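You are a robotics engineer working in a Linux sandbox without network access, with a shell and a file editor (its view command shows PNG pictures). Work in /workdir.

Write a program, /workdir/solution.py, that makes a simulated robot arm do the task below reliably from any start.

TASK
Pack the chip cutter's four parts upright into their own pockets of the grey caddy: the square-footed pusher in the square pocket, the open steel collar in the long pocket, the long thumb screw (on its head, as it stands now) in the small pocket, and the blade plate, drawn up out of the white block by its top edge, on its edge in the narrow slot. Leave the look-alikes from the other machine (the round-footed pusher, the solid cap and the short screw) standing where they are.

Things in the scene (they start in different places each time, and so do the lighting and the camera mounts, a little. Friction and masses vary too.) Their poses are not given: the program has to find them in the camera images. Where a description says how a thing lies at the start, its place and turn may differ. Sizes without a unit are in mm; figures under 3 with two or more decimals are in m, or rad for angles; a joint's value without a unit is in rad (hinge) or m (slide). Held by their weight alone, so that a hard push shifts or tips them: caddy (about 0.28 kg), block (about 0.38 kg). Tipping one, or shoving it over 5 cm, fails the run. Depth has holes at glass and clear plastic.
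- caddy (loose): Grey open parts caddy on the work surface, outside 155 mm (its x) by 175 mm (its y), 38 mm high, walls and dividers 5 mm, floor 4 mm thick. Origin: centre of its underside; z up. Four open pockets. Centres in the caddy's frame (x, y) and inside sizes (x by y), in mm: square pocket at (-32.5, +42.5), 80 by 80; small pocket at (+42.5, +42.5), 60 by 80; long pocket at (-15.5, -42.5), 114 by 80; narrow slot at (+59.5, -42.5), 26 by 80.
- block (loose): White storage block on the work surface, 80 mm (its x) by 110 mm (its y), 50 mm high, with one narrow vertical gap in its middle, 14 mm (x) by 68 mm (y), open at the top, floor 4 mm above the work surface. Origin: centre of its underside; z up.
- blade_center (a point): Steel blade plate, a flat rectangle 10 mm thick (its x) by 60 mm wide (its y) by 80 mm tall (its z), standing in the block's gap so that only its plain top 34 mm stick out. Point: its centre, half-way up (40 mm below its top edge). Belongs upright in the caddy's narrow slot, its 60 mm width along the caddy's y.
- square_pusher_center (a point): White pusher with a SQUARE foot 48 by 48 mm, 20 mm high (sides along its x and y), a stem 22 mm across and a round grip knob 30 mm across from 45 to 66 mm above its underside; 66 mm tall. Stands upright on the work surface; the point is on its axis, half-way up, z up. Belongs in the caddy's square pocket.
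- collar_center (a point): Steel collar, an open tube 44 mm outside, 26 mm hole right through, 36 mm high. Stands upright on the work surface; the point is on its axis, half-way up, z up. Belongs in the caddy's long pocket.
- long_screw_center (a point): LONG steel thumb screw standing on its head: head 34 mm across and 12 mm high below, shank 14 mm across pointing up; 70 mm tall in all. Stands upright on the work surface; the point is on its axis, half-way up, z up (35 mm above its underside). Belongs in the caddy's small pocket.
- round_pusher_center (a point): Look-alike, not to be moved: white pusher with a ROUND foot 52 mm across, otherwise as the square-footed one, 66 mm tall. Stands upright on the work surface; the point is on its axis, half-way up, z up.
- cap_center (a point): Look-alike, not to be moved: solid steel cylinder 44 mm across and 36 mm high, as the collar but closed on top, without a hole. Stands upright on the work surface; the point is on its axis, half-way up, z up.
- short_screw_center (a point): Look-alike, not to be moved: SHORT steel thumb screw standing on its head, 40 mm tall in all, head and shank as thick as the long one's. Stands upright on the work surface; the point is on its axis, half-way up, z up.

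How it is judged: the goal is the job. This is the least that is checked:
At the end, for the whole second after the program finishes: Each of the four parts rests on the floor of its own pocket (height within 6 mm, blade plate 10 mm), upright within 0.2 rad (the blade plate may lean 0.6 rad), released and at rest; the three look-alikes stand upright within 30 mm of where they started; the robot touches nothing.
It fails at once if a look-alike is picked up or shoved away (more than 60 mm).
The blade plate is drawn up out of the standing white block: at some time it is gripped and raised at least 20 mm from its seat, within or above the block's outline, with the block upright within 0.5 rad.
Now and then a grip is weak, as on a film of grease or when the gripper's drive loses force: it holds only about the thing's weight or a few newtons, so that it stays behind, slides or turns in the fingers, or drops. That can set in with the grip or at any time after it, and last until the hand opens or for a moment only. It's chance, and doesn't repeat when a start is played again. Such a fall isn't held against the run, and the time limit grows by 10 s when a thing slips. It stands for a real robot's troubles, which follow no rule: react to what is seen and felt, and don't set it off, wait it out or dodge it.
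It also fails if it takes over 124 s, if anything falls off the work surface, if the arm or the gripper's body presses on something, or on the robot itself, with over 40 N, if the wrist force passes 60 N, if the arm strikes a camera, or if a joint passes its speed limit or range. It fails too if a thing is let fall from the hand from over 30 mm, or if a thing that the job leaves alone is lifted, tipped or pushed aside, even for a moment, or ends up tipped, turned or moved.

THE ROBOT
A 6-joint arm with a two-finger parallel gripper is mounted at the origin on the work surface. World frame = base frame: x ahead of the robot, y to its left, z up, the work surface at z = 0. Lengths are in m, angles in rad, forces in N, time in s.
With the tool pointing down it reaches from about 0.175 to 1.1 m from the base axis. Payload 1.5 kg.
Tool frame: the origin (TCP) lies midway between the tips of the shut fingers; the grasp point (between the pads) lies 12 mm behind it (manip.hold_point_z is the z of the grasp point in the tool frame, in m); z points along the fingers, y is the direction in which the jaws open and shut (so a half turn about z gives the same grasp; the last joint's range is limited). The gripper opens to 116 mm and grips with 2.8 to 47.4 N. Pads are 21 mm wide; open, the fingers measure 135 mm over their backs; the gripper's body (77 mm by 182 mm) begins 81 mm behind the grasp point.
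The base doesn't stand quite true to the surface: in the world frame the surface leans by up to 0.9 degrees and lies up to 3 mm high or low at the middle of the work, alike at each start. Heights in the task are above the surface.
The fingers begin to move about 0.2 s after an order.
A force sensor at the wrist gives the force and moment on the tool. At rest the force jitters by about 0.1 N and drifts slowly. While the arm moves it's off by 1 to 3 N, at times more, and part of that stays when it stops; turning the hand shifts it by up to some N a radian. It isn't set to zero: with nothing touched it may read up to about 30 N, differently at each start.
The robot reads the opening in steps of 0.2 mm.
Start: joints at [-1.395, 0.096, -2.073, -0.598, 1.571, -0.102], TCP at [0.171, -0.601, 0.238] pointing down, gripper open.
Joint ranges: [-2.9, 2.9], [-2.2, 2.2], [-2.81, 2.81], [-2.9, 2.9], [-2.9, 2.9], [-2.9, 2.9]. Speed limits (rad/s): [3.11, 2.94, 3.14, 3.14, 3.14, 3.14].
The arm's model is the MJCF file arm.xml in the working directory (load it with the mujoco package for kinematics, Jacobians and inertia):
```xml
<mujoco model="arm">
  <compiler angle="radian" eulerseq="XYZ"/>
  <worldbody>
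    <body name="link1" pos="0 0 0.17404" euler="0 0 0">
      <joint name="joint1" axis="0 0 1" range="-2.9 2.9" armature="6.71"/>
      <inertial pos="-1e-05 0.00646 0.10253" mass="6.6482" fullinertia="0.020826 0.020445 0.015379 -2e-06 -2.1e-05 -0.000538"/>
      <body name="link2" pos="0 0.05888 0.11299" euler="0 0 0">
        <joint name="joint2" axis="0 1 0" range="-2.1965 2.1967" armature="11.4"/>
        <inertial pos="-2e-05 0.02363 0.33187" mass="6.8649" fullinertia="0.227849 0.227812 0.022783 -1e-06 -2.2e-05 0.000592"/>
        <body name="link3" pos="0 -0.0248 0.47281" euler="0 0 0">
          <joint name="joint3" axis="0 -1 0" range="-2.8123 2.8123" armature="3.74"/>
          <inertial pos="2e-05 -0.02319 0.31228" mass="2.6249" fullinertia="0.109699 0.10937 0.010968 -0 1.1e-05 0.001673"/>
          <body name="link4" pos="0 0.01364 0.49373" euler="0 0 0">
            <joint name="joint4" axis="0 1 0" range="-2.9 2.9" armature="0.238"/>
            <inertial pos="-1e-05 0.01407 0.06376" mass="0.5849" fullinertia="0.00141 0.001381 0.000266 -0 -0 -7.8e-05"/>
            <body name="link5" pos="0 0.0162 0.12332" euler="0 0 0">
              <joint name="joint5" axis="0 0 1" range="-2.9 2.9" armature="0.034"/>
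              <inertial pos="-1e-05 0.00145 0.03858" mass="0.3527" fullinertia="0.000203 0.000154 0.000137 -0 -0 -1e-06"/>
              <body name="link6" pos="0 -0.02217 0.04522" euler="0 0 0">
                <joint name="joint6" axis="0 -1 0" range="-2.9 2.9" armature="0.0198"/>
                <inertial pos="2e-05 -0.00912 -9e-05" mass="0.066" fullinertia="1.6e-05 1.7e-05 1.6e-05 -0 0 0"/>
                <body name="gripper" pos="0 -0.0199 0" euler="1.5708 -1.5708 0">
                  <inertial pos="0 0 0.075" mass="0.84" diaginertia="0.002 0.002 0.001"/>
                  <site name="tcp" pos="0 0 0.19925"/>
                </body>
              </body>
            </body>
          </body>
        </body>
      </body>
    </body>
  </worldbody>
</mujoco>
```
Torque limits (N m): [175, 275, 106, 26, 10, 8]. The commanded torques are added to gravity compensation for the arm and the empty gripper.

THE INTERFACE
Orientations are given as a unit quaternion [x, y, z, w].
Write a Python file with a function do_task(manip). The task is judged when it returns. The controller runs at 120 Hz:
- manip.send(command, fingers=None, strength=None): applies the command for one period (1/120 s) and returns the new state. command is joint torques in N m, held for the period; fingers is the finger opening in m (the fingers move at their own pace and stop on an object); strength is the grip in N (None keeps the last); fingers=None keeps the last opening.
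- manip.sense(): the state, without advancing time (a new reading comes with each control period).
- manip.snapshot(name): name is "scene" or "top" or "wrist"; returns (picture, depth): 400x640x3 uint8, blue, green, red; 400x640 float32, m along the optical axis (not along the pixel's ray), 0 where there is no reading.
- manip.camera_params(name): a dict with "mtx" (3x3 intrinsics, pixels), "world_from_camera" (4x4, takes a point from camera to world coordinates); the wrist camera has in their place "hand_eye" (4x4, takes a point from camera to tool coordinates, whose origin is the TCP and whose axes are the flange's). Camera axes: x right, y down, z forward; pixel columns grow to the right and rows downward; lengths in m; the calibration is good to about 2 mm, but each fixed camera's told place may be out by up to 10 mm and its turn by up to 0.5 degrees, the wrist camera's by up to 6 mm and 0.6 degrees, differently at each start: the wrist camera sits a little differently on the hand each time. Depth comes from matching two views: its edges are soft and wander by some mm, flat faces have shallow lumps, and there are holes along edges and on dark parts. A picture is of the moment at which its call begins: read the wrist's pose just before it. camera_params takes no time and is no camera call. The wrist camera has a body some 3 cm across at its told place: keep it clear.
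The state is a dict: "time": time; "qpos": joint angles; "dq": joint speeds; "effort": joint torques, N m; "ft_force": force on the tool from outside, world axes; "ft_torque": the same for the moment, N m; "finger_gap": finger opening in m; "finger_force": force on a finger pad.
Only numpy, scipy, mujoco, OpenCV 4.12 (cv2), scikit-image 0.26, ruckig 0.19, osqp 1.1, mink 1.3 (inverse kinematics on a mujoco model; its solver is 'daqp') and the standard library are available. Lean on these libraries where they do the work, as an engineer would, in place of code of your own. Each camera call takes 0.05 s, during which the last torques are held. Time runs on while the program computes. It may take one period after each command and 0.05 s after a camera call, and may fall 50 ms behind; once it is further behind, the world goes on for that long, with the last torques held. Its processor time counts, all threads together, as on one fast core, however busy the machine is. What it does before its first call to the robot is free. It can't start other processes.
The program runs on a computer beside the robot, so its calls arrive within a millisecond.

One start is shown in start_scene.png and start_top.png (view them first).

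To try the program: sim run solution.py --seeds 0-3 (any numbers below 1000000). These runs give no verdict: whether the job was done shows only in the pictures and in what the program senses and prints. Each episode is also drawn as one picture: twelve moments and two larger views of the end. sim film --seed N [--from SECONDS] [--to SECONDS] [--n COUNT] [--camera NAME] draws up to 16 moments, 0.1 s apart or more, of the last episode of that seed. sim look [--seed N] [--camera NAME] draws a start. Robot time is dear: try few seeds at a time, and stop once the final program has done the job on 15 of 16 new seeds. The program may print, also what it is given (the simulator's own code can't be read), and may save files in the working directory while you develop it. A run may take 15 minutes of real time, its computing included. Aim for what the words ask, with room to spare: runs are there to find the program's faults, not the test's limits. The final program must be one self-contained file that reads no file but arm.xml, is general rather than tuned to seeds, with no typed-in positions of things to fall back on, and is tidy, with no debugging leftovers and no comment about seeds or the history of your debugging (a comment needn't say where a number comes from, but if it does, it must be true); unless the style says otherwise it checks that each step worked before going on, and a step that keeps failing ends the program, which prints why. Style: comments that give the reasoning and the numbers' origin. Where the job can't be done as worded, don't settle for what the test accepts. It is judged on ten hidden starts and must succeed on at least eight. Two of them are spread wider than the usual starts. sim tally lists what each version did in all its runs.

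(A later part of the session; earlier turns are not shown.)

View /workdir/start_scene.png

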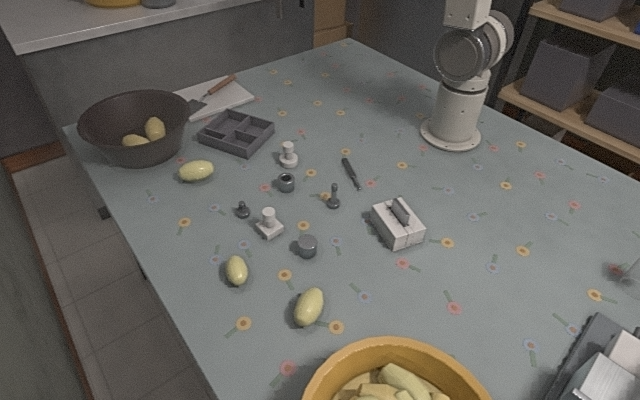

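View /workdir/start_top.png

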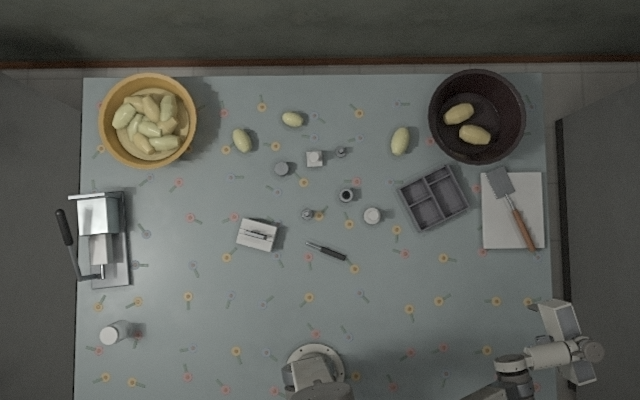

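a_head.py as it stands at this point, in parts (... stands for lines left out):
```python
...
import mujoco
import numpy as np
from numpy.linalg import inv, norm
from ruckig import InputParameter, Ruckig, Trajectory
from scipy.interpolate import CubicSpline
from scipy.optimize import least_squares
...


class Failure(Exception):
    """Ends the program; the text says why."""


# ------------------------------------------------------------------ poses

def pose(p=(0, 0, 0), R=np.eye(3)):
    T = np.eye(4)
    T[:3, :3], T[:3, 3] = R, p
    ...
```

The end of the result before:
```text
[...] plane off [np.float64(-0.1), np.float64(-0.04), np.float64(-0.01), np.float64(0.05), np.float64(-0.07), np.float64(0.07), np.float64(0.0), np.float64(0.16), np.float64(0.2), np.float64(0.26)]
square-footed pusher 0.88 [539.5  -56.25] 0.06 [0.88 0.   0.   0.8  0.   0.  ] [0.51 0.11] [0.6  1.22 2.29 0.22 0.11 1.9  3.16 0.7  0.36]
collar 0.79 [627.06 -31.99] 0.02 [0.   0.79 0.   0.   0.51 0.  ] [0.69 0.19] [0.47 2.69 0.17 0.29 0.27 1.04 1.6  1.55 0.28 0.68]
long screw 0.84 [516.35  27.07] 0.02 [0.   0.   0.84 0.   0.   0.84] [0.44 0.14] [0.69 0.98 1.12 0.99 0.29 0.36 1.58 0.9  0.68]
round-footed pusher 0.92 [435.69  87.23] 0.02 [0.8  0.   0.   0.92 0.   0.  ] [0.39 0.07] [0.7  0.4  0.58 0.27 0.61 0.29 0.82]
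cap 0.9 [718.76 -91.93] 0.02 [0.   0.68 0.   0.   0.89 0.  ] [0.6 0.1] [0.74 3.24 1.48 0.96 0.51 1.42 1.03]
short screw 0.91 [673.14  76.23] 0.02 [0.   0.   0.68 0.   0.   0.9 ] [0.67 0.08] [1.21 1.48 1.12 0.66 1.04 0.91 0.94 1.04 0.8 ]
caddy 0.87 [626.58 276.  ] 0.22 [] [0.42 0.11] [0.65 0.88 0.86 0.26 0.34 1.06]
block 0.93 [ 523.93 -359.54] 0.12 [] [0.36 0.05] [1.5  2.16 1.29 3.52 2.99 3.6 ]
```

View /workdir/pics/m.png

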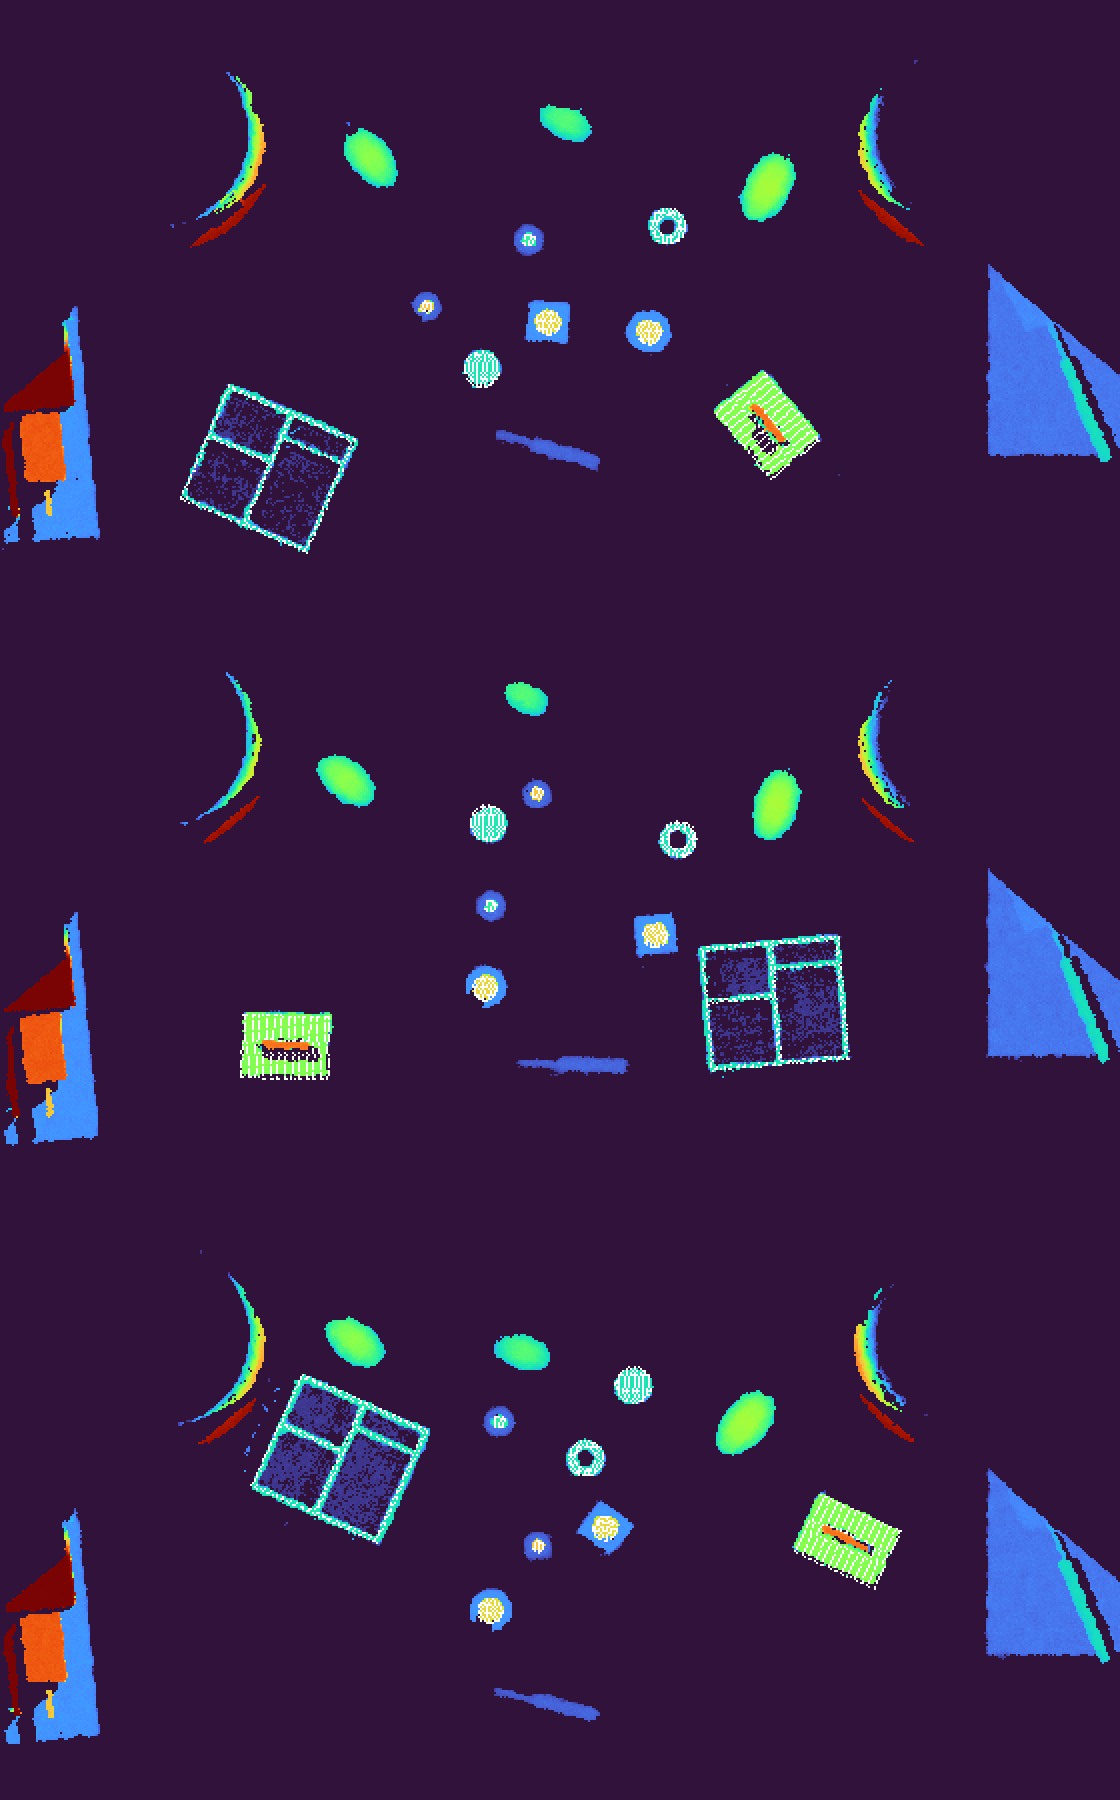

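```bash
cd /workdir; python - <<'E'
s=open('c_vision.py').read()
a=s.index("SLIDE, SLIDE_AND_TURN"); b=s.index("def evidence")
s=s[:a]+'''SLIDE, SLIDE_AND_TURN, FREE = [0, 1], [0, 1, 5], [0, 1, 2, 3, 4, 5]
BETWEEN_PADS = [0, 2, 4]  # in the tool's frame, the ways in which a held part can slip


def fit(shape, T, points, axes=None, pivot=None, count=500):
    """Move a shape until the points lie on it, along the given axes of `pivot` (its centre)."""
    if len(points) < 20:
        return T
    axes = axes or (SLIDE_AND_TURN if shape.fold else SLIDE)
    pivot = T @ pose(shape.centre) if pivot is None else pivot
    local, to_shape = apply(inv(pivot), thin(points, count)), inv(T) @ pivot
    unit = np.diag([1, 1, 1, 30, 30, 30])[:, axes]  # a turn counts as the shift it gives 33 mm out

    def residual(x):
        # The light pull to the start pins down what the points leave open.
        return np.r_[shape.distance(apply(to_shape @ nudge(unit @ x), local)), 0.2 * x]

    x = np.zeros(len(axes))
    for scale in (4 * MM, MM):  # first the rough place, then down to the depth noise
        x = least_squares(residual, x, loss='cauchy', f_scale=scale, x_scale=5 * MM,
                          ftol=1e-3, gtol=None, max_nfev=20).x
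    return pivot @ inv(nudge(unit @ x)) @ inv(to_shape)


'''+s[b:]
s=s.replace('''def search(shape, views, guesses=2):
    """Best (match, pose) of a shape standing anywhere on the table in these views."""''','''def best(options):
    """The (score, ...) tuple with the highest score."""
    return max(options, key=lambda option: option[0], default=(0.0, None))


def stand(shape, T, views, points):
    """(match, pose) of a shape standing on the table close to T."""
    close = points[shape.near(T, points, 12 * MM)]
    yaws = circle(12)[:3] if shape is PUSHER else [0]  # its round top says nothing of its turn
    fits = [fit(shape, T @ turn('z', yaw), close) for yaw in yaws]
    return best((match(shape, found, views, points), found) for found in fits)


def search(shape, views, guesses=3):
    """Best (match, pose) of a shape standing anywhere on the table in these views."""''')
a=s.index("    best = 0.0, None\n    for _, T in sorted"); b=s.index("def calibrate")
s=s[:a]+'''    peaks.sort(key=lambda peak: -peak[0])
    return best(stand(shape, T, views, points) for _, T in peaks[:guesses])


def tell_apart(part, views):
    """Pose of a part, judged together with its look-alike, or None if the views leave doubt."""
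    twin = LOOK_ALIKE[part]
    points = np.vstack([view.points for view in views])
    places = []
    for shape in (part, twin):
        # Each search ignores the place already taken, as the two shapes fit each other nearly.
        quality, T = search(shape, views, avoid=places)
        if quality < LIKELY:
            return None
        places.append(T)
    (straight, T), (swapped, other) = (
        (stand(twin, b, views, points)[0] + found[0], found[1])
        for a, b in (places, places[::-1]) for found in [stand(part, a, views, points)])
    DEBUG('pair', part.name, straight, swapped)
    if abs(straight - swapped) < 0.06:  # the closest pair, the pushers, differs by about 0.2
        return None
    return T if straight > swapped else other


def find_fallen(shape, views, points):
    """Best (match, pose) of a shape lying in any way among points that nothing else explains."""
    occupied = cv2.dilate((height_map(points) > 0).astype(np.uint8), np.ones((3, 3)))
    labels = cv2.connectedComponents(occupied)[1][cells(points)]
    sizes = np.bincount(labels, minlength=1)
    options = []
    for label in np.argsort(-sizes)[:3]:
        if sizes[label] < max(60, sizes.max() / 5):
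            break
        blob = points[labels == label]
        tips = [np.eye(4)] + [turn('z', a) @ turn('y', tip) for tip in (0.8, 1.5) for a in circle(8)]
        for tip, roll in itertools.product(tips, [0, np.pi / shape.fold] if shape.fold else [0]):
            T = tip @ turn('z', roll)
            skin = apply(T, shape.skin)
            T[:3, 3] = *(blob.mean(0) - skin.mean(0))[:2], np.percentile(blob[:, 2], 98) - skin[:, 2].max()
            T = fit(shape, T, blob, FREE, count=120)
            options.append((match(shape, T, views, thin(blob, 400)), T))
    options.sort(key=lambda option: -option[0])
    finals = [fit(shape, T, points[shape.near(T, points, 8 * MM)], FREE) for _, T in options[:4]]
    return best((match(shape, T, views, points), T) for T in finals)


'''+s[b:]
s=s.replace("def search(shape, views, guesses=3):","def search(shape, views, guesses=3, avoid=()):")
s=s.replace("""            peaks.append((value, pose((*xy, 0)) @ turn('z', yaw)))""","""            if all(norm(xy - T[:2, 3]) > 25 * MM for T in avoid):
                peaks.append((value, pose((*xy, 0)) @ turn('z', yaw)))""")
s=s.replace("ABOVE_TABLE = 5 * MM  # several times the wrist camera's depth noise\n","ABOVE_TABLE = 5 * MM  # several times the wrist camera's depth noise\nLIKELY = 0.6  # the right shape in the right place matches by 0.75 to 0.95\n")
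a=s.index("def calibrate")
s=s[:a]+'''def calibrate(views, hand_eye):
    """True camera mount and table pose, from views taken with the hand turned different ways.

    A wrong mount makes the table and the small parts seem to move from view to
    view; the mount is solved for that keeps them still.
    """
    planes, spots, marks = [], [], []
    for view in views:
        on_table, camera = table_plane(view, view.flange @ hand_eye)
        planes.append((view, thin(on_table, 150)))
        view.place(camera)
        seen = {}
        for quality, T in (search(shape, [view], guesses=1) for shape in SMALL):
            if quality > LIKELY:
                # Sightings are paired by place: parts stand further apart than the mount errs.
                same = [i for i, spot in enumerate(spots) if norm(spot - T[:2, 3]) < 30 * MM]
                if not same:
                    spots.append(T[:2, 3])
                number = same[0] if same else len(spots) - 1
                seen[number] = best([seen.get(number, (0, None)), (quality, T)])
        marks += [(view, number, apply(inv(camera), T[:3, 3])) for number, (_, T) in seen.items()]
    if len(marks) - len(spots) < 5:
        raise Failure('too few small parts are seen twice to calibrate the wrist camera')

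    def frames(x):
        return hand_eye @ nudge(x[:6]), nudge([0, 0, x[6], x[7], x[8], 0])

    def scatter(x):
        mount, table = frames(x)
        return np.concatenate([apply(inv(table) @ view.flange @ mount, p)[:2] - x[9 + 2 * i:11 + 2 * i]
                               for view, i, p in marks])

    def residual(x):
        mount, table = frames(x)
        heights = [apply(inv(table) @ view.flange @ mount, p)[:, 2] for view, p in planes]
        # The told mount is kept as a weak prior: 6 mm or 0.01 rad weigh as one 1 mm miss.
        return np.r_[scatter(x), 0.3 * np.concatenate(heights), x[:3] / 6, x[3:6] / 10]

    x = np.r_[np.zeros(9), np.ravel(spots)]
    for scale in (5 * MM, MM):
        x = least_squares(residual, x, loss='cauchy', f_scale=scale, x_scale=MM, gtol=None).x
    DEBUG('calib', x[:9] * 1e3, len(marks), len(spots), np.percentile(abs(scatter(x)), [50, 90, 100]) * 1e3)
    if np.median(abs(scatter(x))) > 2 * MM:
        raise Failure('the views disagree even after calibrating the wrist camera')
    return frames(x)


'''
open('c_vision.py','w').write(s)
E
cat > d_arm.py <<'E'
# ------------------------------------------------------------------ moving

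class Arm:
    """Torque control, kinematics and timed paths. Tool poses are in the table's frame."""

    # Joint friction (N m; N m s/rad), fitted to torques logged on this arm in free motion.
    DRY = np.array([10.0, 14.8, 7.4, 1.71, 0.575, 0.49])
    VISCOUS = np.array([7.3, 12.0, 5.8, 0.55, 0.41, 0.33])
    BANDWIDTH = np.array([30, 30, 30, 40, 40, 40])  # rad/s, far below the 120 Hz loop
    SPEED = np.array([1.3, 1.3, 1.3, 1.8, 1.8, 2.2])  # rad/s, at most 70 % of the limits

    def __init__(self, manip):
        self.model = mujoco.MjModel.from_xml_path('arm.xml')
        self.model.opt.gravity[:] = 0  # the robot makes up for gravity itself
        self.data = mujoco.MjData(self.model)
        self.config = mink.Configuration(self.model)
        self.task = mink.FrameTask('tcp', 'site', position_cost=1.0, orientation_cost=0.3)
        self.table = np.eye(4)  # the table's frame in the base's
        self.manip = manip
        self.state = manip.sense()
        self.q = self.state['qpos'].copy()  # where the joints are meant to be
        self.integral = np.zeros(6)
        self.force = self.state['ft_force'].copy()  # smoothed over about three periods

    def flange(self, q):
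        self.data.qpos[:] = q
        mujoco.mj_kinematics(self.model, self.data)
        return pose(self.data.site_xpos[0], self.data.site_xmat[0].reshape(3, 3))

    def tool(self, q=None):
        return inv(self.table) @ self.flange(self.q if q is None else q)

    def wrist(self, q):
        """Centres of the three wrist joints."""
        self.flange(q)
        return apply(inv(self.table), self.data.xpos[4:7])

    def solve(self, T, q=None):
        """Joints for a tool pose, nearest to q; None if there are none well within range."""
        fresh = q is None
        if fresh:  # elbow up and tool down, as at the start, turned to face the pose
            bearing = np.arctan2(T[1, 3], T[0, 3])
            q = np.array([bearing, 0.1, -2.1, -0.6, np.pi / 2, bearing - np.arctan2(T[0, 1], -T[1, 1])])
        self.config.update(q)
        self.task.set_target(mink.SE3.from_matrix(self.table @ T))
        for _ in range(40):
            if abs(self.task.compute_error(self.config)).max() < 2e-5:
                q = (self.config.q + np.pi) % (2 * np.pi) - np.pi
                # Poses are chosen with more margin, so that paths through them can be followed.
                limit = self.model.jnt_range[:, 1] - (0.15 if fresh else 0.04)
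                return q if np.all(abs(q) < limit) and 0.4 < q[4] < np.pi - 0.4 else None
            step = mink.solve_ik(self.config, [self.task], 1.0, 'daqp', damping=1e-6, limits=[])
            self.config.integrate_inplace(step / max(1, abs(step).max() / 0.5), 1.0)
        return None

    def tick(self, v=0.0, a=0.0, idle=False, **grip):
        """One period of computed-torque control about self.q.

        An idle period leaves out the push against friction, so that friction holds
        the arm still while the last torques are held for computing or a picture.
        """
        q, dq = self.state['qpos'], self.state['dq']
        self.data.qpos[:], self.data.qvel[:] = q, dq
        mujoco.mj_forward(self.model, self.data)
        e, w = self.q - q, self.BANDWIDTH
        torque = np.zeros(6)
        mujoco.mj_mulM(self.model, self.data, torque, a + w * w * e + 1.6 * w * (v - dq))
        # Only 85 % of dry friction is cancelled, as more would chatter. A slow integral,
        # resting within 0.1 mrad, supplies the rest and the weight of a held part.
        self.integral += self.DRY * DT * np.clip((e - np.clip(e, -1e-4, 1e-4)) / 1e-3, -1, 1)
        self.integral = np.clip(self.integral, -0.4 * self.DRY, 0.4 * self.DRY)
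        if not idle:
            torque += 0.85 * self.DRY * np.clip((v + 20 * e) / 0.015, -1, 1) + self.VISCOUS * v
        self.state = self.manip.send(torque + self.data.qfrc_bias + self.integral, **grip)
        self.force += 0.4 * (self.state['ft_force'] - self.force)

    def wait(self, seconds):
        for _ in range(round(seconds / DT)):
            self.tick()
        self.tick(idle=True)

    def open_to(self, gap, strength=None):
        self.tick(idle=True, fingers=gap, strength=strength)

    def snapshot(self):
        flange = self.flange(self.state['qpos'])
        picture, depth = self.manip.snapshot('wrist')
        self.state = self.manip.sense()
        return picture, depth, flange

    def follow(self, knots, speed, watch=None):
        """Run through joint knots at a tool speed; brake and return False if `watch` says so."""
        knots = np.array(knots)
        tips = np.array([self.flange(q)[:3, 3] for q in knots])
        # The path's parameter is the time it would take at full speed.
        seconds = np.maximum(norm(np.diff(tips, axis=0), axis=1) / speed,
                             abs(np.diff(knots, axis=0) / self.SPEED).max(axis=1))
        path = CubicSpline(np.r_[0, np.cumsum(seconds + 1e-6)], knots)
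        ramp = min(0.3, 0.1 + speed)  # s to full speed: about 1 m/s^2 with a part in hand

        def timing(now, ramp, end=None):
            goal, clock = InputParameter(1), Trajectory(1)
            goal.current_position, goal.current_velocity, goal.current_acceleration = now
            goal.max_velocity, goal.max_acceleration, goal.max_jerk = [1], [1 / ramp], [3 / ramp ** 2]
            if end is None:
                goal.control_interface = ControlInterface.Velocity
            else:
                goal.target_position = [end]
            Ruckig(1).calculate(goal, clock)
            return clock

        clock, complete = timing(([0], [0], [0]), ramp, path.x[-1]), True
        self.tick()  # brings the state up to date after computing
        start = self.state['time']
        while (t := self.state['time'] - start) < clock.duration:
            (u,), (du,), (ddu,) = now = clock.at_time(t)
            self.q = path(u)
            self.tick(path(u, 1) * du, path(u, 2) * du * du + path(u, 1) * ddu)
            if complete and watch and watch():
                clock, complete = timing(now, min(ramp, 0.02 + speed / 2)), False
                start += t
        self.q = path(min(clock.at_time(clock.duration)[0][0], path.x[-1]))
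        self.tick(idle=True)
        return complete

    def line(self, T, speed, watch=None):
        """Straight move of the tool to a pose close to the present one in turn."""
        start = self.tool()
        if abs(T - start).max() < 0.2 * MM:
            return True
        spin = Rotation.from_matrix(start[:3, :3].T @ T[:3, :3]).as_rotvec()
        knots = [self.q]
        for s in np.linspace(0, 1, 6)[1:]:
            knot = pose(s * (T - start)[:3, 3]) @ start @ nudge([0, 0, 0, *(s * spin)])
            knots.append(self.solve(knot, knots[-1]))
            if knots[-1] is None:
                raise Setback('a straight move leaves the range of the joints')
        return self.follow(knots, speed, watch)

    def bump(self, newtons):
        """A watch that fires when the wrist force has changed this much from now."""
        before = self.force.copy()
        return lambda: norm(self.force - before) > newtons

    def touch_down(self, depth, speed=0.02):
        """Sink by up to `depth` until something bears the hand up; say whether it did."""
        bottom = raised(self.tool(), -depth)
        self.wait(0.1)
        before = self.force[2]
        # The sensor errs by up to 3 N in motion, so a touch must also last at rest.
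        while not self.line(bottom, speed, lambda: self.force[2] - before > 4):
            self.wait(0.05)
            if self.force[2] - before > 2.5:
                return True
        return False


E
cat > e_plan.py <<'E'
# ------------------------------------------------------------------ choosing grips and paths

def lattice(xs, ys, zs):
    return np.array(list(itertools.product(xs, ys, zs))) * MM


# The hand as sample points in the tool's frame. The body is 77 by 182 mm and begins 93 mm
# behind the tips; it is taken 5 mm larger. The camera is a 40 mm cube at its told place.
BODY = np.vstack([lattice(np.linspace(-43, 43, 9), np.linspace(-96, 96, 19), [-88]),
                  lattice([-43, 43], np.linspace(-96, 96, 19), np.linspace(-200, -100, 8))])
CUBE = lattice(*[(-20, 0, 20)] * 3)


def fingers(inner, opening):
    """Points of the 21 by 10 mm fingers as they move between two openings."""
    ys = np.linspace(inner / 2, opening / 2 + 10 * MM, 4) / MM
    ys = np.r_[ys, -ys]
    return np.vstack([lattice((-10.5, -3.5, 3.5, 10.5), ys, [0]),
                      lattice((-10.5, 10.5), ys, np.linspace(-88, -8, 11))])


class Obstacles:
    """A height map, widened by several margins, to test sets of points against."""

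    MARGINS = (2.5 * MM, 5 * MM, 10 * MM, 15 * MM)

    def __init__(self, heights):
        self.heights = heights
        self.layers = np.dstack([self.widened(margin) for margin in self.MARGINS])

    def widened(self, margin):
        side = 2 * round(margin / CELL) + 1
        return cv2.dilate(self.heights, cv2.getStructuringElement(cv2.MORPH_ELLIPSE, (side, side)))

    def room(self, points):
        """The widest margin that the points keep sideways while 1.5 mm above everything."""
        free = np.all(points[:, 2:] > self.layers[cells(points)] + 1.5 * MM, axis=0)
        return self.MARGINS[free.sum() - 1] if free.any() else 0

    def rise(self, points):
        """How far the points must be raised to be level with all that is within 15 mm."""
        return np.max(self.layers[..., -1][cells(points)] - points[:, 2])

    def free_spots(self, close_to, radius, count):
        """Nearest spots of bare table, this far from anything, that the arm reaches with ease."""
        space = cv2.distanceTransform((self.heights < ABOVE_TABLE).astype(np.uint8), cv2.DIST_L2, 5)
        spots = MAP_CORNER + (np.argwhere(space[::4, ::4] * CELL > radius) * 4 + 0.5) * CELL
        spots = spots[abs(norm(spots, axis=1) - 0.58) < 0.2]
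        chosen = []
        while len(spots) and len(chosen) < count:
            chosen.append(spots[np.argmin(norm(spots - close_to[:2], axis=1))])
            spots = spots[norm(spots - chosen[-1], axis=1) > 0.06]
        return [pose((*spot, 0)) for spot in chosen]


# Where a part is gripped, in mm: height on its axis, width there, and the directions of the jaws
# (None: any). The blade plate is held by its faces, or by its side edges when it lies flat.
HOLDS = {PUSHER: [(55, 30, None)], COLLAR: [(20, 44, None)], SCREW: [(45, 14, None)],
         BLADE: [(68, 10, circle(2) + np.pi / 2), (50, 60, circle(2))]}
# How far the tips reach past that point, in mm; the first that is free is taken.
DEPTHS = {PUSHER: (24, 12, 8, 4, 0), COLLAR: (12, 8, 4, 0, -6),
          SCREW: (20, 12, 8, 4, 2, 0, -2), BLADE: (12, 8, 4, 0, -2, -4, -6, -7)}
# Tip of the axis when a part lies on its side: on foot and knob, or on head and shank.
LYING = {PUSHER: np.pi / 2 + np.arctan(9 / 46), SCREW: np.pi / 2 + np.arctan(10 / 58),
         COLLAR: np.pi / 2, BLADE: np.pi / 2}
MAX_TILT = 1.1  # rad of the hand from straight down; beyond it the body nears the table
BACK_OFF = pose((0, 0, -55 * MM))  # along the fingers, until the tips are clear of the part
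PICK_SLACK, RELEASE_SLACK = 20 * MM, 12 * MM  # opening beyond the part's width
STANDING = 0.12  # rad; a part that leans less than this is taken to stand


@dataclass
class Grip:
    hold: np.ndarray  # the tool's pose in the part's frame
    width: float
    opening: float
    cost: float = 0.0


def tilt(tool):
    return np.pi - lean(tool)


def turns(shape):
    return [turn('z', a) for a in circle(shape.fold or 16)]


def pocket_pose(shape, caddy):
    x, y, _, _ = POCKETS[shape]
    return caddy @ pose((x * MM, y * MM, FLOOR))


def is_packed(shape, T, caddy):
    """Whether a part at T is on the floor of its pocket, by tighter limits than the task's."""
    offset = apply(inv(pocket_pose(shape, caddy)) @ T, shape.centre) - shape.centre
    inside = np.all(abs(offset[:2]) < np.array(POCKETS[shape][2:]) * MM / 2)
    max_lean, max_height = (0.5, 8 * MM) if shape is BLADE else (0.15, 4 * MM)
    return inside and lean(T) < max_lean and abs(offset[2]) < max_height


class Planner:
    """Picks grips and set-down poses for one part among the obstacles of the moment."""

    def __init__(self, arm, mount, shape, obstacles):
        self.arm, self.shape, self.obstacles = arm, shape, obstacles
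        self.body = np.vstack([BODY, CUBE + mount[:3, 3]])

    def hand(self, inner, opening):
        return np.vstack([fingers(inner, opening), self.body])

    def penalty(self, tool, hand):
        """Cost of a tool pose: little room and much tilt are dear; None if it collides."""
        if tilt(tool) > MAX_TILT:
            return None
        room = self.obstacles.room(apply(tool, hand))
        if room and tilt(tool) > STANDING:
            room = min(room, self.obstacles.room(apply(tool @ BACK_OFF, hand)))
        return 15 * MM / room + 4 * tilt(tool) ** 2 if room else None

    def joints(self, tool):
        """Joints for a tool pose, if it can be backed out of and the wrist stays clear."""
        q = self.arm.solve(tool)
        if q is None or self.arm.solve(raised(tool @ BACK_OFF, 0.05), q) is None:
            return None
        housings = (self.arm.wrist(q)[:, None] + 3 * CUBE).reshape(-1, 3)  # 120 mm cubes
        return q if self.obstacles.rise(housings) < 0 else None

    def grips(self, T):
        """Collision-free grips of the part at pose T."""
        standing = lean(T) < STANDING
        pitches = [0] if standing else np.radians([0, 30, -30, 45, -45, 60, -60, 90, -90])
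        level = np.arctan2(T[2, 1], T[2, 0])  # the jaw direction that is horizontal
        found = []
        for height, width, directions in HOLDS[self.shape][:1 if standing else None]:
            if directions is None:
                directions = circle(16) if standing else circle(2) + level
            width *= MM
            for direction, pitch, slack in itertools.product(directions, pitches, (1, 0.5)):
                opening = width + slack * PICK_SLACK
                hand = self.hand(width, opening)
                aim = pose((0, 0, height * MM)) @ turn('z', direction) @ DOWN @ turn('y', pitch)
                for rank, depth in enumerate(DEPTHS[self.shape]):
                    hold = aim @ pose((0, 0, depth * MM))
                    cost = self.penalty(T @ hold, hand)
                    if cost is not None:
                        found.append(Grip(hold, width, opening, cost + 0.3 * rank + 3 * (1 - slack)))
                        break
        return sorted(found, key=lambda grip: grip.cost)

    def fits(self, goal):
        """Whether the part itself has room at a goal."""
        return self.obstacles.room(apply(raised(goal, 4 * MM), thin(self.shape.skin, 400))) > 0

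    def set_down(self, grip, goals, q):
        """Cheapest (cost, goal) for a part held in this grip, coming from joints q."""
        hand = self.hand(grip.width, grip.width + RELEASE_SLACK)
        costs = [self.penalty(goal @ grip.hold, hand) for goal in goals]
        chosen = np.inf, None
        for cost, i in sorted((cost, i) for i, cost in enumerate(costs) if cost is not None):
            if cost >= chosen[0]:
                break
            end = self.joints(goals[i] @ grip.hold)
            if end is not None:
                cost += norm((end - q) * (2, 2, 2, 0.5, 0.5, 0.5))  # shorter carries are safer
                chosen = min(chosen, (cost, goals[i]), key=lambda option: option[0])
        return chosen

    def in_pocket(self, caddy):
        goals = [pocket_pose(self.shape, caddy) @ spin for spin in turns(self.shape)]
        return goals if self.fits(goals[0]) else []

    def standing_near(self, point):
        spots = (self.obstacles.free_spots(point, 0.055, 2) + self.obstacles.free_spots(point, 0.1, 1))
        return [spot @ turn('z', a) for spot in spots for a in circle(12)]

    def lying_near(self, point):
        """Lying in the open with its top away from the base, where a tilted hand gets at it."""
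        goals = []
        for spot, spin in itertools.product(self.obstacles.free_spots(point, 0.1, 2), turns(self.shape)):
            outward = turn('z', np.arctan2(spot[1, 3], spot[0, 3]))
            T = spot @ outward @ turn('y', LYING[self.shape]) @ spin @ pose(-self.shape.centre)
            goals.append(raised(T, -apply(T, self.shape.skin)[:, 2].min()))
        return goals

    def transfer(self, T, caddy):
        """(grip, goal) of the next move: into the pocket, or else a step that makes that possible."""
        grips = [(grip, q) for grip in self.grips(T)[:24] if (q := self.joints(T @ grip.hold)) is not None]
        stages = [lambda: self.in_pocket(caddy)]
        if lean(T) >= STANDING:
            stages += [lambda: self.standing_near(T[:3, 3]), lambda: self.lying_near(T[:3, 3])]
        for stage in stages:
            goals, options = stage(), []
            for grip, q in grips:
                cost, goal = self.set_down(grip, goals, q)
                if goal is not None:
                    options.append((-(grip.cost + cost + 0.4 * abs(q[5] - self.arm.q[5])), grip, goal))
                if len(options) == 6:
                    break
            if options:
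                return best(options)[1:]
        raise Setback('no grip is free of collisions')


E
cat > f_task.py <<'E'
# ------------------------------------------------------------------ the job

FAST, CARRY, CAREFUL = 0.6, 0.25, 0.1  # m/s: empty hand; a part in hand; close to things
GRIP_FORCE = 35.0  # N, about ten times the weight of a steel part
WIDE_OPEN = 0.116  # keeps the fingers out of the middle of the picture
KNOCK = 12.0  # N: well above the sensor's error in motion, well below the 60 N limit
CLEARANCE = 15 * MM  # kept below the hand and a carried part while travelling
UNSEEN = 0.12  # m, the height assumed where no picture reaches; the bowls are about 0.11
ATTEMPTS = 6  # per part; standing a fallen one up again can take three
# (bearing, distance from the base) of the survey. The first three pictures overlap over the
# table in front of the arm; the others are taken only while something is missing.
SWEEP = [(-0.65, 0.56), (0, 0.58), (0.65, 0.56), (0.4, 0.72), (-0.4, 0.72), (-1.0, 0.5),
         (-0.3, 0.42), (0.3, 0.42), (1.0, 0.5)]


class Job:
    def __init__(self, manip):
        self.arm = Arm(manip)
        params = manip.camera_params('wrist')
        self.mtx, self.mount = params['mtx'], params['hand_eye']
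        self.deadline = self.arm.state['time'] + TIME_LIMIT
        self.poses = {}  # of the caddy, the block and the four parts
        self.scenery = np.zeros(MAP_SIZE, np.float32)  # heights of all other things
        self.seen = np.zeros(MAP_SIZE, np.uint8)

    def say(self, text):
        print(f"{self.arm.state['time']:6.1f} s  {text}")

    # -------------------------------------------------------------- looking

    def view(self):
        self.arm.wait(0.08)
        picture, depth, flange = self.arm.snapshot()
        return View(picture, depth, self.mtx, flange).place(inv(self.arm.table) @ flange @ self.mount)

    def overhead(self, point, height, swing=0.0):
        """Tool pose with the camera straight above a point, swung from facing outwards."""
        T = turn('z', np.arctan2(point[1], point[0]) + swing) @ DOWN
        return pose((*point[:2], height) - apply(T, self.mount[:3, 3])) @ T

    def swing_to(self, T):
        """Joint move between poses that are both high above everything."""
        q = self.arm.solve(T)
        if q is None:
            raise Failure('a viewpoint is out of reach')
        self.arm.follow([self.arm.q, q], FAST)

    def look_at(self, point, height=0.33, swing=0.0):
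        self.arm.open_to(WIDE_OPEN)
        self.travel(self.overhead(point, height, swing), self.obstacles())
        return self.view()

    def survey(self):
        """Find all things, and calibrate the camera against them."""
        views, rough = [], {}
        for count, (bearing, distance) in enumerate(SWEEP, 1):
            # Tipped outwards a little, as the camera looks back at the fingers.
            self.swing_to(turn('z', bearing) @ pose((distance, 0, 0.27)) @ DOWN @ turn('y', 0.12))
            view = self.view()
            views.append(view.place(table_plane(view, view.camera)[1]))
            if count < 3:
                continue
            for shape in [CADDY, BLOCK, *SMALL]:
                if shape not in rough:
                    # One picture at a time: until the camera is calibrated they don't line up.
                    quality, T = best(search(shape, [v], 1) for v in views[0 if count == 3 else -1:])
                    DEBUG('rough', shape.name, quality)
                    if quality > LIKELY:
                        rough[shape] = T[:3, 3]
            missing = [shape.name for shape in [CADDY, BLOCK, *SMALL] if shape not in rough]
            if not missing:
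                break
        else:
            raise Failure('cannot find the ' + ', '.join(missing))

        # Closer looks from left to right; opposite swings of the hand expose the mount's error.
        small = np.array([rough[shape] for shape in SMALL])
        middle = (small.min(0) + small.max(0)) / 2
        left, right = sorted((rough[CADDY], rough[BLOCK]), key=lambda p: -p[1])
        for point, height, swing in ((left, 0.35, 0.8), (middle, 0.38, 1.6),
                                     (middle, 0.38, -1.6), (right, 0.35, -0.8)):
            self.swing_to(self.overhead(point, height, swing))
            views.append(self.view())
        self.mount, self.arm.table = calibrate(views, self.mount)
        for view in views:
            view.place(inv(self.arm.table) @ view.flange @ self.mount)

        points = np.vstack([view.points for view in views])
        for shape in (CADDY, BLOCK):
            quality, self.poses[shape] = search(shape, views)
            DEBUG('final', shape.name, quality)
            if quality < LIKELY:
                raise Failure(f'the {shape.name} is not confirmed from close by')
        seat = raised(self.poses[BLOCK], FLOOR)
        above_block = points[BLADE.near(seat, points, 10 * MM) & (points[:, 2] > BLOCK.deck + 8 * MM)]
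        if len(above_block) < 30:
            raise Failure('the blade plate is not in its block')
        # It may lean in the gap, so it is gripped on the gap's centre line, where it will be upright.
        self.poses[BLADE] = fit(BLADE, seat, above_block, [1])
        DEBUG('blade', (inv(seat) @ fit(BLADE, seat, above_block, FREE))[:3])
        for part in LOOK_ALIKE:
            self.poses[part] = tell_apart(part, views)
            if self.poses[part] is None:
                raise Failure(f'cannot tell the {part.name} from its look-alike')
        self.remember(views)
        DEBUG('survey', self, views)

    def feel_table(self):
        """Pictures can't tell a high camera from a low table; one touch with the fingertips can."""
        arm, obstacles = self.arm, self.obstacles()
        spots = obstacles.free_spots(self.poses[BLOCK][:3, 3], 0.06, 1)
        if not spots:
            raise Failure('there is no bare spot at which to feel the table')
        arm.open_to(HOLDS[BLADE][0][1] * MM + PICK_SLACK)
        self.travel(pose((*spots[0][:2, 3], 14 * MM)) @ turn('z', np.arctan2(*spots[0][1::-1, 3])) @ DOWN,
                    obstacles)
        if not arm.touch_down(26 * MM):  # the told mount is good to 6 mm, the calibration to 2
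            raise Failure('the table is not felt where it is seen')
        height = arm.tool(arm.state['qpos'])[2, 3]
        DEBUG('touch', height * 1e3, (arm.table @ spots[0])[:3, 3] * 1e3)
        arm.table = arm.table @ pose((0, 0, height))
        self.mount = pose((0, 0, -height)) @ self.mount

    def strangers(self, points, known, reach):
        """The points that belong to none of the known things."""
        for shape in known:
            points = points[~shape.near(self.poses[shape], points, reach)]
        return points

    def remember(self, views):
        """Add all that is not tracked to the scenery."""
        for view in views:
            heights = height_map(self.strangers(view.points, self.poses, 10 * MM))
            # Lone cells are remains of the depth skirts.
            crowded = cv2.boxFilter((heights > 0).astype(np.float32), -1, (3, 3), normalize=False) > 3.5
            self.scenery = np.maximum(self.scenery, heights * crowded)
            points = apply(view.camera, thin(view.raw[view.raw[:, 2] > 0.215], 50000))
            self.seen[cells(points[points[:, 2] > -0.02])] = 1
        # Closing fills the shadows behind things, up to 60 mm wide.
        self.seen = cv2.morphologyEx(self.seen, cv2.MORPH_CLOSE, np.ones((25, 25)))

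    def obstacles(self, without=None):
        skins = [apply(T, shape.skin) for shape, T in self.poses.items() if shape is not without]
        tracked = cv2.morphologyEx(height_map(np.vstack(skins)), cv2.MORPH_CLOSE, np.ones((2, 2)))
        return Obstacles(np.maximum.reduce([tracked, self.scenery, np.float32(UNSEEN) * (1 - self.seen)]))

    def update(self, views, doubtful=()):
        """Refit what these views show; return the parts that are not where they were thought."""
        points = np.vstack([view.points for view in views])
        lost = []
        for shape, T in self.poses.items():  # the caddy and block come first
            confirmed, hollow = evidence(shape, T, views)
            fixture = shape in (CADDY, BLOCK)
            if shape not in doubtful and (hollow < 0.35 or confirmed / (1.001 - hollow) < 0.1):
                continue  # in place, or out of sight
            others = [s for s in self.poses if s is not shape and s not in doubtful]
            own = self.strangers(points, others if fixture else (CADDY, BLOCK), 3 * MM)
            found = fit(shape, T, own[shape.near(T, own, 12 * MM)], None if fixture else FREE)
            quality = match(shape, found, views, own)
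            DEBUG('update', shape.name, confirmed, hollow, quality, (found - T)[:3, 3] * 1e3, lean(found))
            if quality > LIKELY:
                self.poses[shape] = found if fixture else self.settled(shape, found)
            elif not fixture:
                lost.append(shape)
            elif shape is CADDY:
                quality, found = search(CADDY, views)
                if quality > LIKELY:
                    self.poses[CADDY] = found
        return lost

    def settled(self, shape, T):
        """A fitted pose, made exactly upright if it is so within the fit's noise."""
        if shape in (BLADE, COLLAR) and T[2, 2] < -0.5:  # these two are alike at both ends
            T = T @ pose(2 * shape.centre) @ DOWN
        if lean(T) > STANDING:
            return T
        middle = apply(T, shape.centre)
        return pose(middle - shape.centre) @ turn('z', np.arctan2(T[1, 0], T[0, 0]))

    def relocate(self, part, around):
        """Look from two sides for a part that slipped or is missing, and for any it knocked over."""
        bearing = np.arctan2(around[1], around[0])
        wider = [turn('z', b)[:3, 0] * r for b, r in sorted(SWEEP, key=lambda s: abs(s[0] - bearing))]
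        for point, height in [(around, 0.33), (around, 0.42)] + [(p, 0.45) for p in wider[:4]]:
            first = 0.9 if self.arm.q[5] < 0 else -0.9
            views = [self.look_at(point, height, swing) for swing in (first, -first)]
            lost = self.update(views, [part, CADDY])
            for shape in lost:
                points = np.vstack([view.points for view in views])
                points = points[points[:, 2] > Obstacles(self.scenery).layers[..., 1][cells(points)] + 4 * MM]
                points = self.strangers(points, [s for s in self.poses if s not in lost], 4 * MM)
                quality, T = find_fallen(shape, views, points)
                DEBUG('fallen', self, shape, quality, T, views, points)
                if quality > LIKELY:
                    self.poses[shape] = self.settled(shape, T)
                    lost = [s for s in lost if s is not shape]
                    self.say(f'found the {shape.name}, leaning {lean(self.poses[shape]):.2f} rad')
            if not lost:
                return
            self.check_time(10)
        raise Failure(f'cannot find the {lost[0].name} again')

    def close_up(self, shape, T, axes):
        """(match, pose) of a part between or just below the fingers."""
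        view = self.view()
        tool = view.camera @ inv(self.mount)
        p = apply(self.mount, view.raw[view.raw[:, 2] < 0.33])
        finger = (abs(p[:, 0]) < 14 * MM) & (p[:, 2] < 4 * MM) & (
            abs(p[:, 1]) > self.arm.state['finger_gap'] / 2 - MM)
        points = apply(tool, p[~finger & (p[:, 2] > -0.075)])
        points = self.strangers(points[points[:, 2] > ABOVE_TABLE], (CADDY, BLOCK), 4 * MM)
        options = []
        # A part that has slipped may be far from T: lower down, or swung about the pads.
        for drop, swing in [(0, 0)] + list(itertools.product((0, 0.015, 0.03), (0, -0.5, 0.5)))[1:]:
            start = tool @ nudge([0, 0, drop, 0, swing, 0]) @ inv(tool) @ T
            found = fit(shape, start, points[shape.near(start, points, 15 * MM)], axes, tool, 300)
            options.append((match(shape, found, [view], points), found))
            if options[0][0] > 0.75:
                break
        DEBUG('close', shape, best(options), T, view, tool)
        return best(options)

    # -------------------------------------------------------------- handling

    def travel(self, T, obstacles, cargo=None, watch=None, stop_above=False):
        """Up, across and down to a tool pose. `cargo` is a held part's skin in the tool's frame."""
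        arm, start, q_end = self.arm, self.arm.tool(), self.arm.solve(T)
        if q_end is None:
            raise Setback('a pose is out of reach')
        bulk = np.vstack([fingers(0, arm.state['finger_gap']), BODY, CUBE + self.mount[:3, 3]]
                         + ([] if cargo is None else [cargo]))
        s = np.linspace(0, 1, 25)[:, None]
        # Turning as a joint move would keeps the last joint within its range.
        guesses = arm.q + s * (q_end - arm.q)
        knots = np.array([arm.tool(q) for q in guesses])
        if cargo is not None:
            knots[:, :2, 3] = self.route(start[:2, 3], T[:2, 3], s, obstacles)
        level = max(knot[2, 3] + obstacles.rise(apply(knot, bulk)) for knot in knots) + CLEARANCE
        knots[:, 2, 3] = np.linspace(max(start[2, 3], level), max(T[2, 3], level), len(knots))
        joints = [arm.solve(knot, q) for knot, q in zip(knots, guesses)]
        if any(q is None for q in joints):
            raise Setback('the way leaves the range of the joints')
        speed = FAST if cargo is None else CARRY
        if not (arm.line(knots[0], speed / 2, watch) and arm.follow(joints, speed, watch)):
            return False
        return stop_above or arm.line(T, CARRY, arm.bump(KNOCK))

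    @staticmethod
    def route(a, b, s, obstacles):
        """A bowed line from a to b that carries a part over as few other things as it can."""
        busy = obstacles.widened(45 * MM) > 2 * FLOOR  # within a toppling part's reach
        side = (b - a)[::-1] * (1, -1)
        options = []
        for bow, wave in itertools.product(np.linspace(-0.4, 0.4, 11), (0, -0.1, 0.1)):
            line = a + s * (b - a) + side * (bow * np.sin(np.pi * s) + wave * np.sin(2 * np.pi * s))
            steps = norm(np.diff(line, axis=0), axis=1)
            outside = np.sum(abs(norm(line, axis=1) - 0.58) > 0.26)
            tallest = obstacles.layers[..., -1][cells(line)].max()
            options.append((-(steps @ (1 + 3 * busy[cells(line[1:])]) + 3 * tallest + outside), line))
        return best(options)[1]

    def await_fingers(self, done):
        end = self.arm.state['time'] + 1.5  # 0.2 s of delay and a full stroke
        while not done(self.arm.state):
            if self.arm.state['time'] > end:
                return False
            self.arm.tick()
        return True

    def release(self, width):
        """Open a little and back out along the fingers."""
        arm = self.arm
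        arm.open_to(width + RELEASE_SLACK)
        if not self.await_fingers(lambda state: state['finger_gap'] > width + RELEASE_SLACK - 2 * MM):
            self.say('the fingers are hindered in opening')
        arm.line(arm.tool() @ BACK_OFF, 1.5 * CAREFUL)

    def pick(self, part, grip, obstacles):
        arm, T = self.arm, self.poses[part]
        arm.open_to(grip.opening, GRIP_FORCE)
        if not self.travel(T @ grip.hold @ BACK_OFF, self.obstacles()):
            raise Setback('the hand met something on its way down')
        self.await_fingers(lambda state: abs(state['finger_gap'] - grip.opening) < MM)
        quality, found = self.close_up(part, T, [0, 1])
        if quality < 0.5 or norm((found - T)[:3, 3]) > 7 * MM:
            raise Setback('it is not where it was seen')
        if not arm.line(T @ grip.hold, CAREFUL, arm.bump(KNOCK)):
            arm.line(T @ grip.hold @ BACK_OFF, CAREFUL)
            raise Setback('the fingers met something beside it')
        arm.open_to(0, GRIP_FORCE)
        self.await_fingers(lambda state: state['finger_force'] > 0.7 * GRIP_FORCE)
        arm.wait(0.1)
        DEBUG('grip', arm.state['finger_gap'] * 1e3, arm.state['finger_force'])
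        if abs(arm.state['finger_gap'] - grip.width) > 3 * MM:
            gap = arm.state['finger_gap']
            self.release(max(gap, grip.width))
            raise Setback(f'the fingers closed to {gap / MM:.0f} mm')

    def slip_watch(self, part, grip):
        """A watch that fires on a knock, or when the part is felt or seen to move in the hand."""
        arm, knock, gap = self.arm, self.arm.bump(KNOCK), self.arm.state['finger_gap']
        view = self.view()
        skin = apply(view.camera @ inv(self.mount) @ inv(grip.hold), part.skin)
        pixels, expected, _ = view.project(skin)
        visible = abs(view.depth[pixels] - expected) < 3 * MM
        pixels = pixels[0][visible], pixels[1][visible]
        reference, due = view.depth[pixels], arm.state['time'] + 0.2

        def watch():
            nonlocal due
            if knock() or abs(arm.state['finger_gap'] - gap) > 1.5 * MM:
                DEBUG('watch', 'knock' if knock() else 'gap', arm.state['finger_gap'])
                return True
            if arm.state['time'] < due or len(reference) < 20:
                return False
            due = arm.state['time'] + 0.2  # leaves the controller three quarters of the time
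            depth = arm.snapshot()[1][pixels]
            moved = np.mean((abs(depth - reference) > 3 * MM) & (depth > 0))
            DEBUG('moved', moved, len(reference))
            return moved > 0.4

        return watch

    def carry(self, part, grip, goal, planner):
        """Bring the held part to rest at the goal, or elsewhere if it slips. True if all went to plan."""
        arm, steady = self.arm, True
        for _ in range(4):
            cargo = apply(inv(grip.hold), thin(part.skin, 400))
            watch = self.slip_watch(part, grip)
            tool = goal @ grip.hold
            arrived = (self.travel(tool, planner.obstacles, cargo, watch, stop_above=True)
                       and arm.line(raised(tool, 6 * MM), CAREFUL, watch))
            if arrived:
                touched = arm.touch_down(12 * MM)
                DEBUG('down', touched, (arm.tool(arm.state['qpos']) - tool)[:3, 3] * 1e3, arm.force)
                self.poses[part] = goal
                self.release(grip.width)
                return steady and touched
            steady = False
            self.poses[part] = arm.tool() @ inv(grip.hold)
            quality, T = self.close_up(part, self.poses[part], BETWEEN_PADS)
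            if arm.state['finger_gap'] < grip.width - 4 * MM:
                self.say(f'the {part.name} has slipped out of the fingers')
                return False
            self.say(f'the {part.name} has moved in the fingers')
            if quality > 0.5:
                self.poses[part], grip.hold = T, inv(T) @ arm.tool()
            if planner.obstacles.rise(apply(self.poses[part], part.skin) + (0, 0, 3 * MM)) > 0:
                break  # it never left the ground, or is down in its pocket or block
            goals = planner.in_pocket(self.poses[CADDY]) + planner.standing_near(self.poses[part][:3, 3])
            goal = planner.set_down(grip, goals, arm.q)[1]
            if goal is None:
                break
        # Opening the hand renews the grip, but only once something else bears the part.
        arm.touch_down(min(apply(self.poses[part], part.skin)[:, 2].min() + 5 * MM, arm.tool()[2, 3]), 0.03)
        self.release(max(grip.width, arm.state['finger_gap']))
        return False

    def check_time(self, needed):
        if self.arm.state['time'] + needed > self.deadline:
            raise Failure('out of time')

    def advance(self, part):
        """One pick and place of a part, ending with a look at how it came to rest."""
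        try:
            planner = Planner(self.arm, self.mount, part, self.obstacles(without=part))
            grip, goal = planner.transfer(self.poses[part], self.poses[CADDY])
            DEBUG('plan', part, grip, goal, self)
            self.pick(part, grip, planner.obstacles)
            if self.carry(part, grip, goal, planner):
                swing = np.clip(-self.arm.q[5], -1.6, 1.6)
                lost = self.update([self.look_at(goal[:3, 3], swing=swing)], [part, CADDY])
                if not lost:
                    return
                part = lost[0]
        except Setback as setback:
            self.say(f'{part.name}: {setback}')
        self.relocate(part, apply(self.poses[part], part.centre))

    def run(self):
        self.survey()
        self.feel_table()
        attempts = dict.fromkeys(POCKETS, 0)
        # The blade plate goes first: it topples most easily, and standing it up again needs
        # a tilted hand, for which an empty caddy leaves most room.
        while todo := [part for part in POCKETS if not is_packed(part, self.poses[part], self.poses[CADDY])]:
            part = todo[0]
            if attempts[part] == ATTEMPTS:
                raise Failure(f'the {part.name} is not packed after {ATTEMPTS} attempts')
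            attempts[part] += 1
            self.check_time(6)
            self.say(f'moving the {part.name}')
            self.advance(part)
        self.say('all four parts are seen standing in their pockets')


def do_task(manip):
    job = Job(manip)
    try:
        job.run()
    except Failure as failure:
        job.say(f'giving up: {failure}')
    job.arm.wait(0.1)
E
python - <<'E'
s=open('a_head.py').read()
s=s.replace("import InputParameter","import ControlInterface, InputParameter")
s=s.replace('''    """Ends the program; the text says why."""
''','''    """Ends the program; the text says why."""


class Setback(Failure):
    """Ends one attempt at a part, with the hand empty; the job looks again and retries."""
''')
open('a_head.py','w').write(s)
E
cat > z_debug.py <<'E'

import pickle as _pk
np.set_printoptions(precision=2,suppress=True,linewidth=170)
_D={'log':[],'ev':[]}; _J=[]
def _v(v): return dict(picture=v.picture,depth=v.depth,camera=v.camera,flange=v.flange,mtx=v.mtx)
def DEBUG(tag,*a):
    t=_J[0].arm.state['time'] if _J else 0
    if tag=='survey':
        _D['survey']=dict(views=[_v(v) for v in a[1]],poses={s.name:T for s,T in a[0].poses.items()},scenery=a[0].scenery,seen=a[0].seen,mount=a[0].mount,table=a[0].arm.table); return
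    if tag=='fallen':
        _D['ev'].append((tag,t,a[1].name,a[2],a[3],[_v(v) for v in a[4]],a[5],{s.name:T for s,T in a[0].poses.items()})); a=(a[1].name,a[2],len(a[5]),None if a[3] is None else a[3][:3,2:].T)
    if tag=='close':
        _D['ev'].append((tag,t,a[0].name,a[1][0],a[1][1],[_v(a[3])],a[2],a[4])); d=inv(a[4])@a[1][1]-inv(a[4])@a[2]
        a=(a[0].name,a[1][0],d[:3,3]*1e3,d[:3,2])
    if tag=='plan': a=(a[0].name,'cost',a[1].cost,'open',a[1].opening*1e3,'hold',a[1].hold[:3,3]*1e3,'tilts',tilt(a[3].poses[a[0]]@a[1].hold),tilt(a[2]@a[1].hold),'goal',a[2][:3,3]*1e3,lean(a[2]))
    if tag=='moved':
        _D.setdefault('moved',[]).append((t,*a))
        if a[0]<.2: return
    if tag=='rough' and a[1]>.75: return
    print(f'   [{t:.1f}]',tag,*[round(float(x),2) if isinstance(x,(float,np.floating)) else str(x).replace('\n','') for x in a])
_tick=Arm.tick
def _t(self,*a,**k):
    s=self.state; _D['log'].append(np.r_[s['time'],self.q,s['qpos'],s['ft_force'],s['finger_gap'],s['finger_force']]); _tick(self,*a,**k)
Arm.tick=_t
_init=Job.__init__
def _i(self,m): _init(self,m); _J.append(self)
Job.__init__=_i
_do=do_task
def do_task(manip):
    try: _do(manip)
    finally:
        n='data/run_%05d.pkl'%(abs(_D['log'][0][13]*1e4+_D['log'][0][14]*777)%1e5); _D['log']=np.array(_D['log']); print(n); _pk.dump(_D,open(n,'wb'))
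E
cat > mk.sh <<'E'
cat a_head.py b_shapes.py c_vision.py d_arm.py e_plan.py f_task.py > core.py
cat core.py z_debug.py > dev.py
grep -v '^ *DEBUG(' core.py > solution.py
E
sh mk.sh; sim run dev.py --seeds 1
```

```text
seed 1: ran (19.12 s, 3.48 s of it while the program computed)
  peaks (forces smoothed over 0.04 s; joint_speed as a share of its limit): {'wrist_N': 2.03, 'joint_speed': 0.7}
  printed:
       [3.5] rough caddy 0.72
       [3.5] rough block 0.15
       [5.8] rough block 0.0
       [7.4] rough block 0.0
       [8.8] rough block 0.0
       [16.1] calib [  3.91  -2.24   0.53   2.22   1.04   4.19  -3.93 -12.63  -4.65] 30 6 [0.37 1.08 2.54]
       [16.1] final caddy 0.81
       [16.1] final block 0.0
      16.1 s  giving up: the block is not confirmed from close by
    data/run_04665.pkl
seed 1 drawn, picture: /workdir/pics/film_6_1.png
1 run
```

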